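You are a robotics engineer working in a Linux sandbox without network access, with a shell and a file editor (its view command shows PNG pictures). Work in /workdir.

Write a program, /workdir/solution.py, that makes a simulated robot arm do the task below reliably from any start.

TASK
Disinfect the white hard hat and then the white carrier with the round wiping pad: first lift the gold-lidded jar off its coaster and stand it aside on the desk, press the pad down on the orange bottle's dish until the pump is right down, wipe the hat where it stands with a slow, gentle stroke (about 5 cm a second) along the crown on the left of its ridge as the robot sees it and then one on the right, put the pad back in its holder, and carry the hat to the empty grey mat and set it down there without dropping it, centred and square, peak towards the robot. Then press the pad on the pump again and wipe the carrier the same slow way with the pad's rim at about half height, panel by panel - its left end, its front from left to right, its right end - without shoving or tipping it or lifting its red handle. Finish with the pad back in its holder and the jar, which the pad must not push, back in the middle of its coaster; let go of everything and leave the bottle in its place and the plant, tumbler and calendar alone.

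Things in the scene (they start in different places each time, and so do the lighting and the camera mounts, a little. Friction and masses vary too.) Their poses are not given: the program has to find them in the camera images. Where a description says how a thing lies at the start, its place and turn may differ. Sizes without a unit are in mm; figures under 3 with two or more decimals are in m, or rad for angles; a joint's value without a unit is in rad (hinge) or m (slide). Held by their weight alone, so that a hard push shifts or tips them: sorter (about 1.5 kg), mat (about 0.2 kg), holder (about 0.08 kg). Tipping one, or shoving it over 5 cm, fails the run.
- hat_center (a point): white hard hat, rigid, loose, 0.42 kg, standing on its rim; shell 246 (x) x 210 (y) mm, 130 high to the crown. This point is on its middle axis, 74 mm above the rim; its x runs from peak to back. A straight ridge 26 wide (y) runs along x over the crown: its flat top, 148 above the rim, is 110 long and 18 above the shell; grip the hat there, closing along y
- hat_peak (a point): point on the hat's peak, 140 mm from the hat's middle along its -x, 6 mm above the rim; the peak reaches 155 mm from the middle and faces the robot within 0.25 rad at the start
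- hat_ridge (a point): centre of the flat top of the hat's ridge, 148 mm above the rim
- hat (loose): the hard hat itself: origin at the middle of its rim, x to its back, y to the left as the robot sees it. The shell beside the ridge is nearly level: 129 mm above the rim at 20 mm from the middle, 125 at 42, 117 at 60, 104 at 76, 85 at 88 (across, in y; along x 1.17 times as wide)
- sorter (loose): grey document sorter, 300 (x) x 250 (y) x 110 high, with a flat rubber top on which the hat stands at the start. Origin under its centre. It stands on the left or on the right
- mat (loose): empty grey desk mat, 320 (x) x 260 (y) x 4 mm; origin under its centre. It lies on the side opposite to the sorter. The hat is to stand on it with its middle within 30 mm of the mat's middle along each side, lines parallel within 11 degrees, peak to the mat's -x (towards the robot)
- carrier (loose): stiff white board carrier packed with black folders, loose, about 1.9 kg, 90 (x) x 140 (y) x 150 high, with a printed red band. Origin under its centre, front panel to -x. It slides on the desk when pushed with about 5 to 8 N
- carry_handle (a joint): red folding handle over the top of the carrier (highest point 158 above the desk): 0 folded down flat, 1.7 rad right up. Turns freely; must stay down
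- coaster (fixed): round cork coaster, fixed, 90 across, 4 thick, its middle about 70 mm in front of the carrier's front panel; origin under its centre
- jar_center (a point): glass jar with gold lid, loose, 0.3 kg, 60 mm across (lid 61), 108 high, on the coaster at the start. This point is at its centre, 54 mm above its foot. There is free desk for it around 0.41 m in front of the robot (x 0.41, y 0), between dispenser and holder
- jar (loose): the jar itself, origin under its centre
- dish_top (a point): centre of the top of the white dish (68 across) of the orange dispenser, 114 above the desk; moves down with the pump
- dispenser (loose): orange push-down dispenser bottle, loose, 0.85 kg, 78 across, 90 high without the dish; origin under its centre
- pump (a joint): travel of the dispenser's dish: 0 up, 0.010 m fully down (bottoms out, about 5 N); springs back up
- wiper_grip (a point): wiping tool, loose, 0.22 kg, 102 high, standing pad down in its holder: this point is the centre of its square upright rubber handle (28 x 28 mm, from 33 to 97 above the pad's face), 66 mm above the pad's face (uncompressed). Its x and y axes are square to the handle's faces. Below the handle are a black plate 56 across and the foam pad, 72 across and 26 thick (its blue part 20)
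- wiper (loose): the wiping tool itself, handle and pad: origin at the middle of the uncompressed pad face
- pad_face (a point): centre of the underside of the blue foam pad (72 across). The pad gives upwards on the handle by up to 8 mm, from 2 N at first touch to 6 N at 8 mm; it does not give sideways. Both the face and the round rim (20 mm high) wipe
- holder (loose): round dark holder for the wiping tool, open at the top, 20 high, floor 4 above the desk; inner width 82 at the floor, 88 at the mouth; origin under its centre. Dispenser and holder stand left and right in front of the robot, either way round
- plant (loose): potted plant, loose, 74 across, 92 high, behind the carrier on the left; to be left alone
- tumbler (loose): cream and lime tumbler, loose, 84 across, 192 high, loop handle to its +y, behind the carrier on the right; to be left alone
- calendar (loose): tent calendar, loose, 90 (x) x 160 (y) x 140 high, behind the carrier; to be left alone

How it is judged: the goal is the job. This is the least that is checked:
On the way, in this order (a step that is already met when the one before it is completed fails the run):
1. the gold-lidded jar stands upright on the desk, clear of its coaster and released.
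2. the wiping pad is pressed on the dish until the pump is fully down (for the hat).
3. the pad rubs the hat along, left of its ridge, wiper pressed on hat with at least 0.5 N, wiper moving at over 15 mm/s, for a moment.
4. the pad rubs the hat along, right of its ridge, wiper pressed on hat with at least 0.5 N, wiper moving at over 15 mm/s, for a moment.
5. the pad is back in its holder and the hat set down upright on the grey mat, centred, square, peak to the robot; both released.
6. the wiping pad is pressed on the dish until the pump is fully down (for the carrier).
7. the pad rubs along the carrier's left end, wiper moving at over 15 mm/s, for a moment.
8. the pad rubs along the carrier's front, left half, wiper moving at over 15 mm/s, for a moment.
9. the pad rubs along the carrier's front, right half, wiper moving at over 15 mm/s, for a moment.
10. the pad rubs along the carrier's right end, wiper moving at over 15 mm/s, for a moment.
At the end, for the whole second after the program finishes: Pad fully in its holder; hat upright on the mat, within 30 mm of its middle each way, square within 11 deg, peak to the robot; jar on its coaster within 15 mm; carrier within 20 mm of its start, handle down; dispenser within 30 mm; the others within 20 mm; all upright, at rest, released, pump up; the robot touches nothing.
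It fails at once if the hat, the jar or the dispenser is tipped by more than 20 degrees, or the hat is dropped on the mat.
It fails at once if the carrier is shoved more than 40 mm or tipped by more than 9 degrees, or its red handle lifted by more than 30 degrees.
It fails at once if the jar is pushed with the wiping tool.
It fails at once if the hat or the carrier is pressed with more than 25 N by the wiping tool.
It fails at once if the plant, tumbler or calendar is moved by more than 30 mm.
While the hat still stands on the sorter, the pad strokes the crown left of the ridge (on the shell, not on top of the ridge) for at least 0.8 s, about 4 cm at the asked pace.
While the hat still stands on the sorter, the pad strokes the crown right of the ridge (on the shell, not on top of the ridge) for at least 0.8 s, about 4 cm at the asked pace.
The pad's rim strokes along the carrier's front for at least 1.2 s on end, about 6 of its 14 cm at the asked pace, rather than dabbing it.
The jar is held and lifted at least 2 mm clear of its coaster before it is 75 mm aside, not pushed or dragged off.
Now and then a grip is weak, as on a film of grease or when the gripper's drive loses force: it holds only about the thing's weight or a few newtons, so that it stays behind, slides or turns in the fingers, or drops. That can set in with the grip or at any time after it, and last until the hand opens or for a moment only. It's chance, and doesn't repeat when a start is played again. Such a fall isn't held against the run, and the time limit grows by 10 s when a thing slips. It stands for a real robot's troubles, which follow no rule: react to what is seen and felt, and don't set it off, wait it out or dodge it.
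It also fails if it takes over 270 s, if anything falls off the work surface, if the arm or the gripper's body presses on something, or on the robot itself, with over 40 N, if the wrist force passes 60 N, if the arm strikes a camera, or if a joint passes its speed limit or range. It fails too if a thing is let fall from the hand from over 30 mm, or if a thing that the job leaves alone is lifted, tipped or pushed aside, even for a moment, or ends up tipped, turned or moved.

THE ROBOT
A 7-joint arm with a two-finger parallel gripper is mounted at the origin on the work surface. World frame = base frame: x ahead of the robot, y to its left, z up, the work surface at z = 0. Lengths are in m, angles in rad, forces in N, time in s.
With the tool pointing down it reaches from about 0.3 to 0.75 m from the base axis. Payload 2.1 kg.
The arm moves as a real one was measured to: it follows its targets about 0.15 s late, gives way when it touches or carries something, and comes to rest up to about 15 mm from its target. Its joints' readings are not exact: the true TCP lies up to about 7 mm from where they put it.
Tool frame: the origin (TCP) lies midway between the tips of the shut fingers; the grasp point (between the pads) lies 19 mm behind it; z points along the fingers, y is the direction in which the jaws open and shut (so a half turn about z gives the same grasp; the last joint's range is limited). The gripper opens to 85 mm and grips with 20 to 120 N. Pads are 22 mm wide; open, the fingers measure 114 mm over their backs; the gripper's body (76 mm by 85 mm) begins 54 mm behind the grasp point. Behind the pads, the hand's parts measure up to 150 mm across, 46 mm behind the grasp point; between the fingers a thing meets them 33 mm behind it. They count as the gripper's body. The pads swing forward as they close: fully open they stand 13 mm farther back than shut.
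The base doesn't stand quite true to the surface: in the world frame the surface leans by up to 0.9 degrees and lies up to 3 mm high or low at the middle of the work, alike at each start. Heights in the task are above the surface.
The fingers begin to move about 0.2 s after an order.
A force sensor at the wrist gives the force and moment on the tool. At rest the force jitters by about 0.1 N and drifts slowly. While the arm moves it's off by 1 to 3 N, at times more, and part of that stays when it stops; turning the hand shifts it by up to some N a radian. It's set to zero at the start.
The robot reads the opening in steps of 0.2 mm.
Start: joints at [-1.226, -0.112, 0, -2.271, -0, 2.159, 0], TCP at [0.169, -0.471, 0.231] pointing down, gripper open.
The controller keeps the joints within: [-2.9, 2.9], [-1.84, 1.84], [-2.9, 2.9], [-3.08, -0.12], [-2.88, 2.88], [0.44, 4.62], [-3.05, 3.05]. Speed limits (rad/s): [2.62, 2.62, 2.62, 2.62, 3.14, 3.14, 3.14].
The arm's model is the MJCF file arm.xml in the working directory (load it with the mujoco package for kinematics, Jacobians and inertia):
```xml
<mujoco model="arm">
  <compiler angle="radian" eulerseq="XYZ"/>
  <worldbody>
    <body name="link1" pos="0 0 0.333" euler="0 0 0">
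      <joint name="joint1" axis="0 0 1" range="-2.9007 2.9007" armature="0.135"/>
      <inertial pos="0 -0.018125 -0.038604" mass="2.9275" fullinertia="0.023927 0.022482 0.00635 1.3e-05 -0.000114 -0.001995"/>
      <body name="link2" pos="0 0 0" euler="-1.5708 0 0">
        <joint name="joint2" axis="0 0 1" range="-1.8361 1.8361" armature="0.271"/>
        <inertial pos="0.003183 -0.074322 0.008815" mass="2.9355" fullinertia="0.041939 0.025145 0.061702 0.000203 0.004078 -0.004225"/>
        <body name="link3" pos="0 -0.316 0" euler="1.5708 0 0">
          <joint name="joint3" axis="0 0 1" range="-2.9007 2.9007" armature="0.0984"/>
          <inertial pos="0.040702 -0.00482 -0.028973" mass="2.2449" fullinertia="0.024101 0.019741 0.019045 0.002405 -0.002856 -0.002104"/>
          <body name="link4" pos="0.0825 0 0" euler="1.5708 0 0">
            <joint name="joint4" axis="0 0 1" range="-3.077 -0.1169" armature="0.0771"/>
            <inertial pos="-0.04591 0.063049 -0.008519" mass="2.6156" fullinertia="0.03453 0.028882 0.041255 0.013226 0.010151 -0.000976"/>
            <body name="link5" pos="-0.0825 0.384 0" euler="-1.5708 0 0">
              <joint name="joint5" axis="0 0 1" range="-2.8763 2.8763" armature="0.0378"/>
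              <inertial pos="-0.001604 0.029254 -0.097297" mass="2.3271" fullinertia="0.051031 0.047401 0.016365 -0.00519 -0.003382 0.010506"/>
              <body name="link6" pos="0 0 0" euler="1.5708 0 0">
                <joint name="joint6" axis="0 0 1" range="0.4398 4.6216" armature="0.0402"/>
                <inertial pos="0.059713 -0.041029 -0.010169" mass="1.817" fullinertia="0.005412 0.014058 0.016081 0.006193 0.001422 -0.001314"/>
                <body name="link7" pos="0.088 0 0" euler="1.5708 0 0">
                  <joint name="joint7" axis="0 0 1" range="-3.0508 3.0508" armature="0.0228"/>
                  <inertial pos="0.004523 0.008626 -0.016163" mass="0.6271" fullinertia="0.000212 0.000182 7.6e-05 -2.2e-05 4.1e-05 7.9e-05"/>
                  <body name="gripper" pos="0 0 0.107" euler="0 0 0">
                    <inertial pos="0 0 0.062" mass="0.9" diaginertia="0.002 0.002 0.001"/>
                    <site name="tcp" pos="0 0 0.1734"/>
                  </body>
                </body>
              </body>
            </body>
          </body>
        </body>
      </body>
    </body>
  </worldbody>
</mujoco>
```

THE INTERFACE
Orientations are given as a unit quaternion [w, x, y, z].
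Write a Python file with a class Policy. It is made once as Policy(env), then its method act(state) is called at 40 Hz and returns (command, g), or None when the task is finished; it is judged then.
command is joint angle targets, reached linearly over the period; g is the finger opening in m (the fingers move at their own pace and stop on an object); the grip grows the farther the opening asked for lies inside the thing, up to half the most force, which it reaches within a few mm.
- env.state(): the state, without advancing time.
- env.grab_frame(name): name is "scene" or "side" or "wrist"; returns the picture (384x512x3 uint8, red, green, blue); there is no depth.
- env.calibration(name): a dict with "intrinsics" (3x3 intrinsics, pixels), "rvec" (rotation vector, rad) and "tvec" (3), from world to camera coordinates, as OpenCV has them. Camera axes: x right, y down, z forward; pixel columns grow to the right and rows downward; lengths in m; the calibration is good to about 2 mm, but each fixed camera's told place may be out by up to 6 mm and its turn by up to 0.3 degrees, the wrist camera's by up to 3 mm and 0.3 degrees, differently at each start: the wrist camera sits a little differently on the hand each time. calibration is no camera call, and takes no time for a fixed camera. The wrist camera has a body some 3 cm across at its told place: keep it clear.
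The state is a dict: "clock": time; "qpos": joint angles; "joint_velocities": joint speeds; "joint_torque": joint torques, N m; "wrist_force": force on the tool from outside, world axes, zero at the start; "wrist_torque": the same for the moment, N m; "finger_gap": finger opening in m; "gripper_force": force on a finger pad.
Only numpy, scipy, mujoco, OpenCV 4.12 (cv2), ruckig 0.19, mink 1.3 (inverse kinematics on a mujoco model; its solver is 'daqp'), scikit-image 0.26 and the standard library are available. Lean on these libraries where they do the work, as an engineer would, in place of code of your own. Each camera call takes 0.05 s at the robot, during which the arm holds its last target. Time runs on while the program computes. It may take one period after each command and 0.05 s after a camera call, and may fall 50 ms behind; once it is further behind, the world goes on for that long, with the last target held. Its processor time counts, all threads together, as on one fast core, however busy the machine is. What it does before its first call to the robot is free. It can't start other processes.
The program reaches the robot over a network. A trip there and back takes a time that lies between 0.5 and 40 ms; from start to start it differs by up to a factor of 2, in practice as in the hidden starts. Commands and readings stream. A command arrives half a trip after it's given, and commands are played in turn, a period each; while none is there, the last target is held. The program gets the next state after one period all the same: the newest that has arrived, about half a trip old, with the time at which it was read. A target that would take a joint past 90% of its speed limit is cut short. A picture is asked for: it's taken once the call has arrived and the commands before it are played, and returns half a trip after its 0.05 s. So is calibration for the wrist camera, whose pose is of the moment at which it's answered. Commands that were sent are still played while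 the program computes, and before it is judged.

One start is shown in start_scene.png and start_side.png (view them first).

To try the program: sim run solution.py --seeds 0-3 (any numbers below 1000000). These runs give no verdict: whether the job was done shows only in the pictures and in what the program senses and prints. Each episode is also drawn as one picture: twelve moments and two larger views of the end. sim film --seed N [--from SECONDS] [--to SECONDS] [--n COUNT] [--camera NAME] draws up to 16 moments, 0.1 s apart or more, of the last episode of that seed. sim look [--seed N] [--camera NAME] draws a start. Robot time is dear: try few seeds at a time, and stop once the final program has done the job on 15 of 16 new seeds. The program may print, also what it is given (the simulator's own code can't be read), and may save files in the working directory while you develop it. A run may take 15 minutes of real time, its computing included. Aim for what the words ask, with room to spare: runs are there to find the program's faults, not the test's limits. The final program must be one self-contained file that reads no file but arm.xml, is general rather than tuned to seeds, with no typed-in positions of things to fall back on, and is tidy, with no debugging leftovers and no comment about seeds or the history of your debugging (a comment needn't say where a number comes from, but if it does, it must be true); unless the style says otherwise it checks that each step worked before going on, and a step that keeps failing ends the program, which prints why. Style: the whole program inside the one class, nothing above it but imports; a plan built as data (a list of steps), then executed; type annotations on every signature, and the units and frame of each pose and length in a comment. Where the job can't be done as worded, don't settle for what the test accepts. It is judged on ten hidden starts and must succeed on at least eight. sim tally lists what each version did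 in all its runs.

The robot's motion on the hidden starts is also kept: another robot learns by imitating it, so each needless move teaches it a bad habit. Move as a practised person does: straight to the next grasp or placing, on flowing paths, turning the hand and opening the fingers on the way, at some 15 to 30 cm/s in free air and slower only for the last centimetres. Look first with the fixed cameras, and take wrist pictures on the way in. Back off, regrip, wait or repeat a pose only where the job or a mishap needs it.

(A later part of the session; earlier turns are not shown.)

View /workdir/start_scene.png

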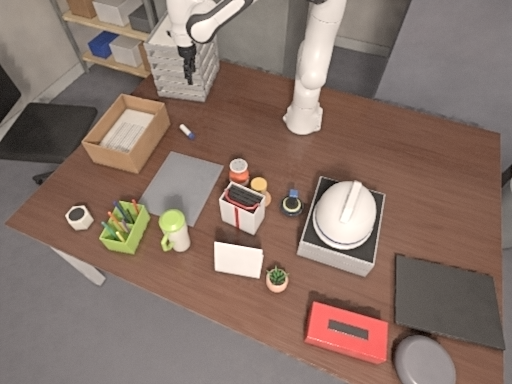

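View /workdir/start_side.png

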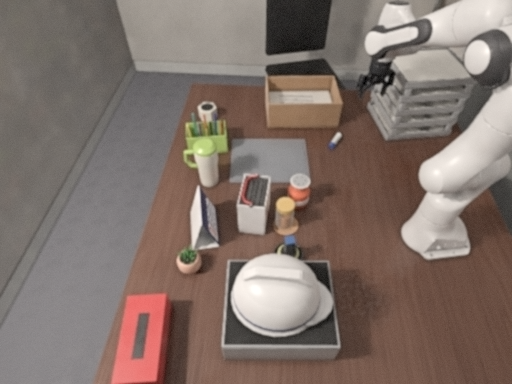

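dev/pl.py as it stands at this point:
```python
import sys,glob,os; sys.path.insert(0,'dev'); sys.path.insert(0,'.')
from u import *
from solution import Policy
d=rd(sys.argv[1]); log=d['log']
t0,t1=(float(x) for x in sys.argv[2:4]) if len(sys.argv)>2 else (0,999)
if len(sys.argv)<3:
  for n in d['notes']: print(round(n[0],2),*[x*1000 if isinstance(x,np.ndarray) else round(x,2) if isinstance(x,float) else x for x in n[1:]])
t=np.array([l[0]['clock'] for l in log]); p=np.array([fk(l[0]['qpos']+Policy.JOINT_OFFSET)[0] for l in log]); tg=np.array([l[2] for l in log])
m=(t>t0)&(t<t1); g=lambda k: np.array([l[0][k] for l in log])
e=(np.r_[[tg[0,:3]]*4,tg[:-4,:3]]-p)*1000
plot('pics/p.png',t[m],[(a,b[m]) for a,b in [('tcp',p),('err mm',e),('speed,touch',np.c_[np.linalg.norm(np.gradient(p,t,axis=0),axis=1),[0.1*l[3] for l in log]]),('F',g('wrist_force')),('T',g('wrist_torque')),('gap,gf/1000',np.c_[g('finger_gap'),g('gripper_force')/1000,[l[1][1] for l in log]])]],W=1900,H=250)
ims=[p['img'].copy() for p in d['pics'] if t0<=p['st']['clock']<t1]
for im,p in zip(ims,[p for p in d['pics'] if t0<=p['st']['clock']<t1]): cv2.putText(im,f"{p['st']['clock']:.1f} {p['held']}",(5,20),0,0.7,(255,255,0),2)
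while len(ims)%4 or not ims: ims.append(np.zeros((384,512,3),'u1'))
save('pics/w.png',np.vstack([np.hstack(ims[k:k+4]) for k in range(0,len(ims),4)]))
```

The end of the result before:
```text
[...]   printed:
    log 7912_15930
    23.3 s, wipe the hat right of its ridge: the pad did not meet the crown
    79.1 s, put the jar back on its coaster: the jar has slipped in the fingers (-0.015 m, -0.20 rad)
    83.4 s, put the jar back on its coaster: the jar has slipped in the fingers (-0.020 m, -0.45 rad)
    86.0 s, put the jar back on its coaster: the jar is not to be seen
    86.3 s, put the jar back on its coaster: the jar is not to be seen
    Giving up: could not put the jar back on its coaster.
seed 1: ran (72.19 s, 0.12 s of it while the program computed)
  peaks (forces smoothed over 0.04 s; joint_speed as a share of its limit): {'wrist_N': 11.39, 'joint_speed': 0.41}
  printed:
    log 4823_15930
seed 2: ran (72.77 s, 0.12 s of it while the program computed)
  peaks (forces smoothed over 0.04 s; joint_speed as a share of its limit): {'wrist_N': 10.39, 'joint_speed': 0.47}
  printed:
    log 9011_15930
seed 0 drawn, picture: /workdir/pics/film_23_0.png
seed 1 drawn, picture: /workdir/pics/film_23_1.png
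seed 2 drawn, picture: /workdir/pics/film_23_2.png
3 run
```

```bash
cd /workdir; python dev/pl.py 7912 | grep -v -e 'ok the .* to be seen' -e 'gives way' -e '^0.0' | head -120; cp pics/w.png pics/w1.png; python dev/pl.py 7912 14 30; cp pics/p.png pics/p1.png;  python dev/pl.py 7912 54 86
```

View /workdir/pics/w1.png

View /workdir/pics/p1.png

View /workdir/pics/p.png

```text
3.18 fit dispenser [493.801 101.694   5.003  65.708   0.   ] 1.0
3.18 fit carrier [669.555  25.329   6.776  84.731  -0.   ] 0.92
3.18 fit jar [555.151  11.23    3.485 128.395   0.   ] 1.0
3.18 fit dispenser [493.97  102.073   3.878  78.826  -0.   ] 1.0
3.18 fit carrier [671.28   25.314   4.18   85.151  -0.   ] 0.92
3.18 fit jar [553.651  11.073   7.597 132.857   0.   ] 1.0
3.18 fit wiper [ 477.081 -129.795    7.799 -245.618   -0.   ] 0.89
3.18 fit coaster [558.556   7.951   3.762 155.126  -0.   ] 0.71
3.18 fit holder [ 476.73  -129.632    3.992 -264.619   -0.   ] 0.71
5.13 ok the fingers did not close on the jar
5.7 fit jar [554.035  11.821  17.132  68.394  -0.   ] 0.97
5.7 ok the jar has slipped in the fingers (0.002 m, -0.00 rad)
5.7 stand the jar aside
7.88 ok the jar has caught on something
8.32 fit jar [411.558  -0.293   0.086  76.667  -0.   ] 0.73
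8.32 ok the jar is off its place by [ 0.002 -0.    -0.004] m
10.77 ok the fingers did not close on the wiper
11.47 fit wiper [ 478.871 -130.138   34.135 -234.946  -33.813] 0.68
11.47 fit wiper [ 479.752 -129.889   26.449 -250.032   -2.659] 0.87
11.47 ok the wiper has slipped in the fingers (0.005 m, -0.00 rad)
11.47 press the pump for the hat
14.43 ok the pump did not bottom out (depth 0.021 m)
14.95 wipe the hat left of its ridge
16.91 fit wiper [524.674 363.943 279.179   5.078  11.882] 0.79
16.91 ok the wiper has slipped in the fingers (0.003 m, 0.01 rad)
16.91 fit hat [568.293 307.405 117.974  10.947   0.   ] 0.8
16.91 fit sorter [ 557.239  303.099    4.19  -101.883   -0.   ] 0.77
18.38 ok the pad did not meet the crown
20.41 ok the pad did not stay on the hat
20.41 wipe the hat right of its ridge
23.26 FAIL the pad did not meet the crown
24.07 fit wiper [616.182 250.677 266.827   0.76   -3.335] 0.85
28.8 fit wiper [ 476.294 -131.897    5.947  103.446   -0.   ] 0.88
30.3 ok the fingers did not close on the wiper
31.01 fit wiper [ 479.344 -131.564   25.205  111.461    5.638] 0.81
31.01 ok the wiper has slipped in the fingers (0.004 m, 0.01 rad)
31.01 wipe the hat right of its ridge
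33.24 fit wiper [613.934 251.318 281.849  -4.925   1.524] 0.81
33.24 ok the wiper has slipped in the fingers (0.003 m, 0.00 rad)
33.24 fit hat [568.704 306.664 116.337   6.048   0.   ] 0.86
33.24 fit sorter [559.006 302.578   4.191 -92.621  -0.   ] 0.7
34.54 ok the pad did not meet the crown
36.57 ok the pad did not stay on the hat
36.57 put the pad back
40.12 ok the wiper has caught on something
40.55 fit wiper [ 477.36  -131.503    3.317   84.01     0.   ] 0.85
40.55 ok the wiper is off its place by [ 0.001 -0.002 -0.005] m
43.22 fit hat [568.265 306.809 116.597   4.938  -0.   ] 0.97
44.62 ok the fingers did not close on the hat
45.18 fit hat [571.566 309.268 127.723  -0.357  -6.836] 1.0
45.18 ok the hat has slipped in the fingers (0.000 m, -0.01 rad)
45.18 carry the hat to the mat
49.18 ok the hat has caught on something
49.62 fit hat [ 552.586 -353.515    5.688   49.017    0.   ] 1.0
49.62 ok the hat is off its place by [-0.    -0.002  0.004] m
49.62 ok the hat is not square on the mat
52.23 ok the fingers did not close on the wiper
52.94 fit wiper [ 479.062 -131.132   24.569   88.002    4.921] 0.83
52.94 ok the wiper has slipped in the fingers (0.001 m, 0.00 rad)
52.94 press the pump for the carrier
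55.89 ok the pump did not bottom out (depth 0.020 m)
56.42 wipe the carrier's left end
58.16 fit wiper [  643.615   138.465   124.169 -1473.925   -17.918] 0.88
58.16 ok the wiper has slipped in the fingers (-0.003 m, -0.02 rad)
59.11 ok the pad did not meet the carrier
62.36 ok the pad did not stay on the carrier
62.58 wipe the carrier's front
65.01 ok the pad did not meet the carrier
67.86 ok the pad did not stay on the carrier
68.08 wipe the carrier's right end
69.91 ok the pad did not meet the carrier
71.76 ok the pad did not stay on the carrier
71.98 put the pad back
75.73 ok the wiper has caught on something
76.17 fit wiper [ 479.575 -129.873    3.304   91.366    0.   ] 0.84
76.17 ok the wiper is off its place by [ 0.003 -0.    -0.005] m
78.58 ok the fingers did not close on the jar
79.13 fit jar [411.989   0.873  12.072  79.414  -0.   ] 0.52
79.13 fit jar [412.978   1.015   8.683 117.3    -0.   ] 0.42
79.13 fit jar [411.88    0.841  12.339 -27.126  -0.   ] 0.5
79.13 fit jar [414.105   1.196   4.905  84.902  -0.   ] 0.44
79.13 fit jar [408.535   0.074  27.137  85.066  -0.   ] 0.44
79.13 fit jar [416.264   1.246 -17.548 106.717  -0.   ] 0.21
79.13 fit jar [ 432.799    2.153   10.67    50.059 -200.   ] 0.53
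79.13 fit jar [ 432.84     2.187   10.494   51.247 -200.   ] 0.53
79.13 fit jar [ 432.678    2.696   10.877   79.902 -200.   ] 0.56
79.13 fit jar [ 433.009    2.502    9.914   66.806 -200.   ] 0.53
79.13 fit jar [ 427.59     1.835   26.489  109.032 -200.   ] 0.65
79.13 fit jar [ 434.227    3.237    5.876   86.395 -200.   ] 0.42
79.13 fit jar [392.491  -4.228  10.591 221.322 200.   ] 0.41
79.13 fit jar [395.808  -0.915  -0.377 128.736 200.   ] 0.44
79.13 fit jar [397.619  -3.14   14.762 124.906 200.   ] 0.38
79.13 fit jar [ 393.747    6.589   -3.146 -491.855  200.   ] 0.13
79.13 fit jar [393.441  -1.469  27.356  45.405 200.   ] 0.42
79.13 fit jar [400.992 -16.654 -13.802 896.724 200.   ] 0.12
79.13 fit jar [ 457.361    7.523   15.523  145.037 -450.   ] 0.51
79.13 fit jar [ 457.692    6.541   15.076  122.454 -450.   ] 0.54
79.13 fit jar [ 457.346    4.09    16.282   72.58  -450.   ] 0.56
79.13 fit jar [ 457.608    7.246   15.102  138.233 -450.   ] 0.5
79.13 fit jar [ 451.147   -8.264   30.625 -111.312 -450.   ] 0.41
79.13 fit jar [ 457.993   11.129   12.121  220.523 -450.   ] 0.43
79.13 fit jar [365.733   4.36   30.226 -96.012 450.   ] 0.17
79.13 fit jar [373.798  -8.528  -2.569 228.45  450.   ] 0.45
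79.13 fit jar [367.68   -4.081  33.223  88.333 450.   ] 0.3
79.13 fit jar [ 372.249    6.525   -5.908 -122.517  450.   ] 0.3
79.13 fit jar [ 358.672    7.523   50.974 -122.745  450.   ] 0.29
79.13 fit jar [368.043 -17.945  -0.738 377.101 450.   ] 0.07
79.13 FAIL the jar has slipped in the fingers (-0.015 m, -0.20 rad)
79.19 fit jar [ 427.687    1.557   26.511   87.05  -200.   ] 0.7
79.19 fit jar [ 432.654    2.683   10.915   78.819 -200.   ] 0.56
79.19 fit jar [ 427.217    3.867   26.974  216.572 -200.   ] 0.65
79.19 fit jar [ 432.738    2.295   10.695   55.893 -200.   ] 0.59
79.19 fit jar [ 428.546   -0.145   24.453  -15.696 -200.   ] 0.62
79.19 fit jar [ 432.766    2.497   10.432   68.386 -200.   ] 0.56
79.19 fit jar [ 447.235    0.5     29.987   18.75  -400.   ] 0.57
79.19 fit jar [ 452.134    3.768   15.344   74.278 -400.   ] 0.56
79.19 fit jar [ 444.503    4.696   35.308   98.552 -400.   ] 0.56
79.19 fit jar [ 452.552    4.946   14.177  101.411 -400.   ] 0.54
79.19 fit jar [ 433.921   18.774   48.809  375.823 -400.   ] 0.26
79.19 fit jar [ 452.755    4.255   13.87    82.915 -400.   ] 0.53
```

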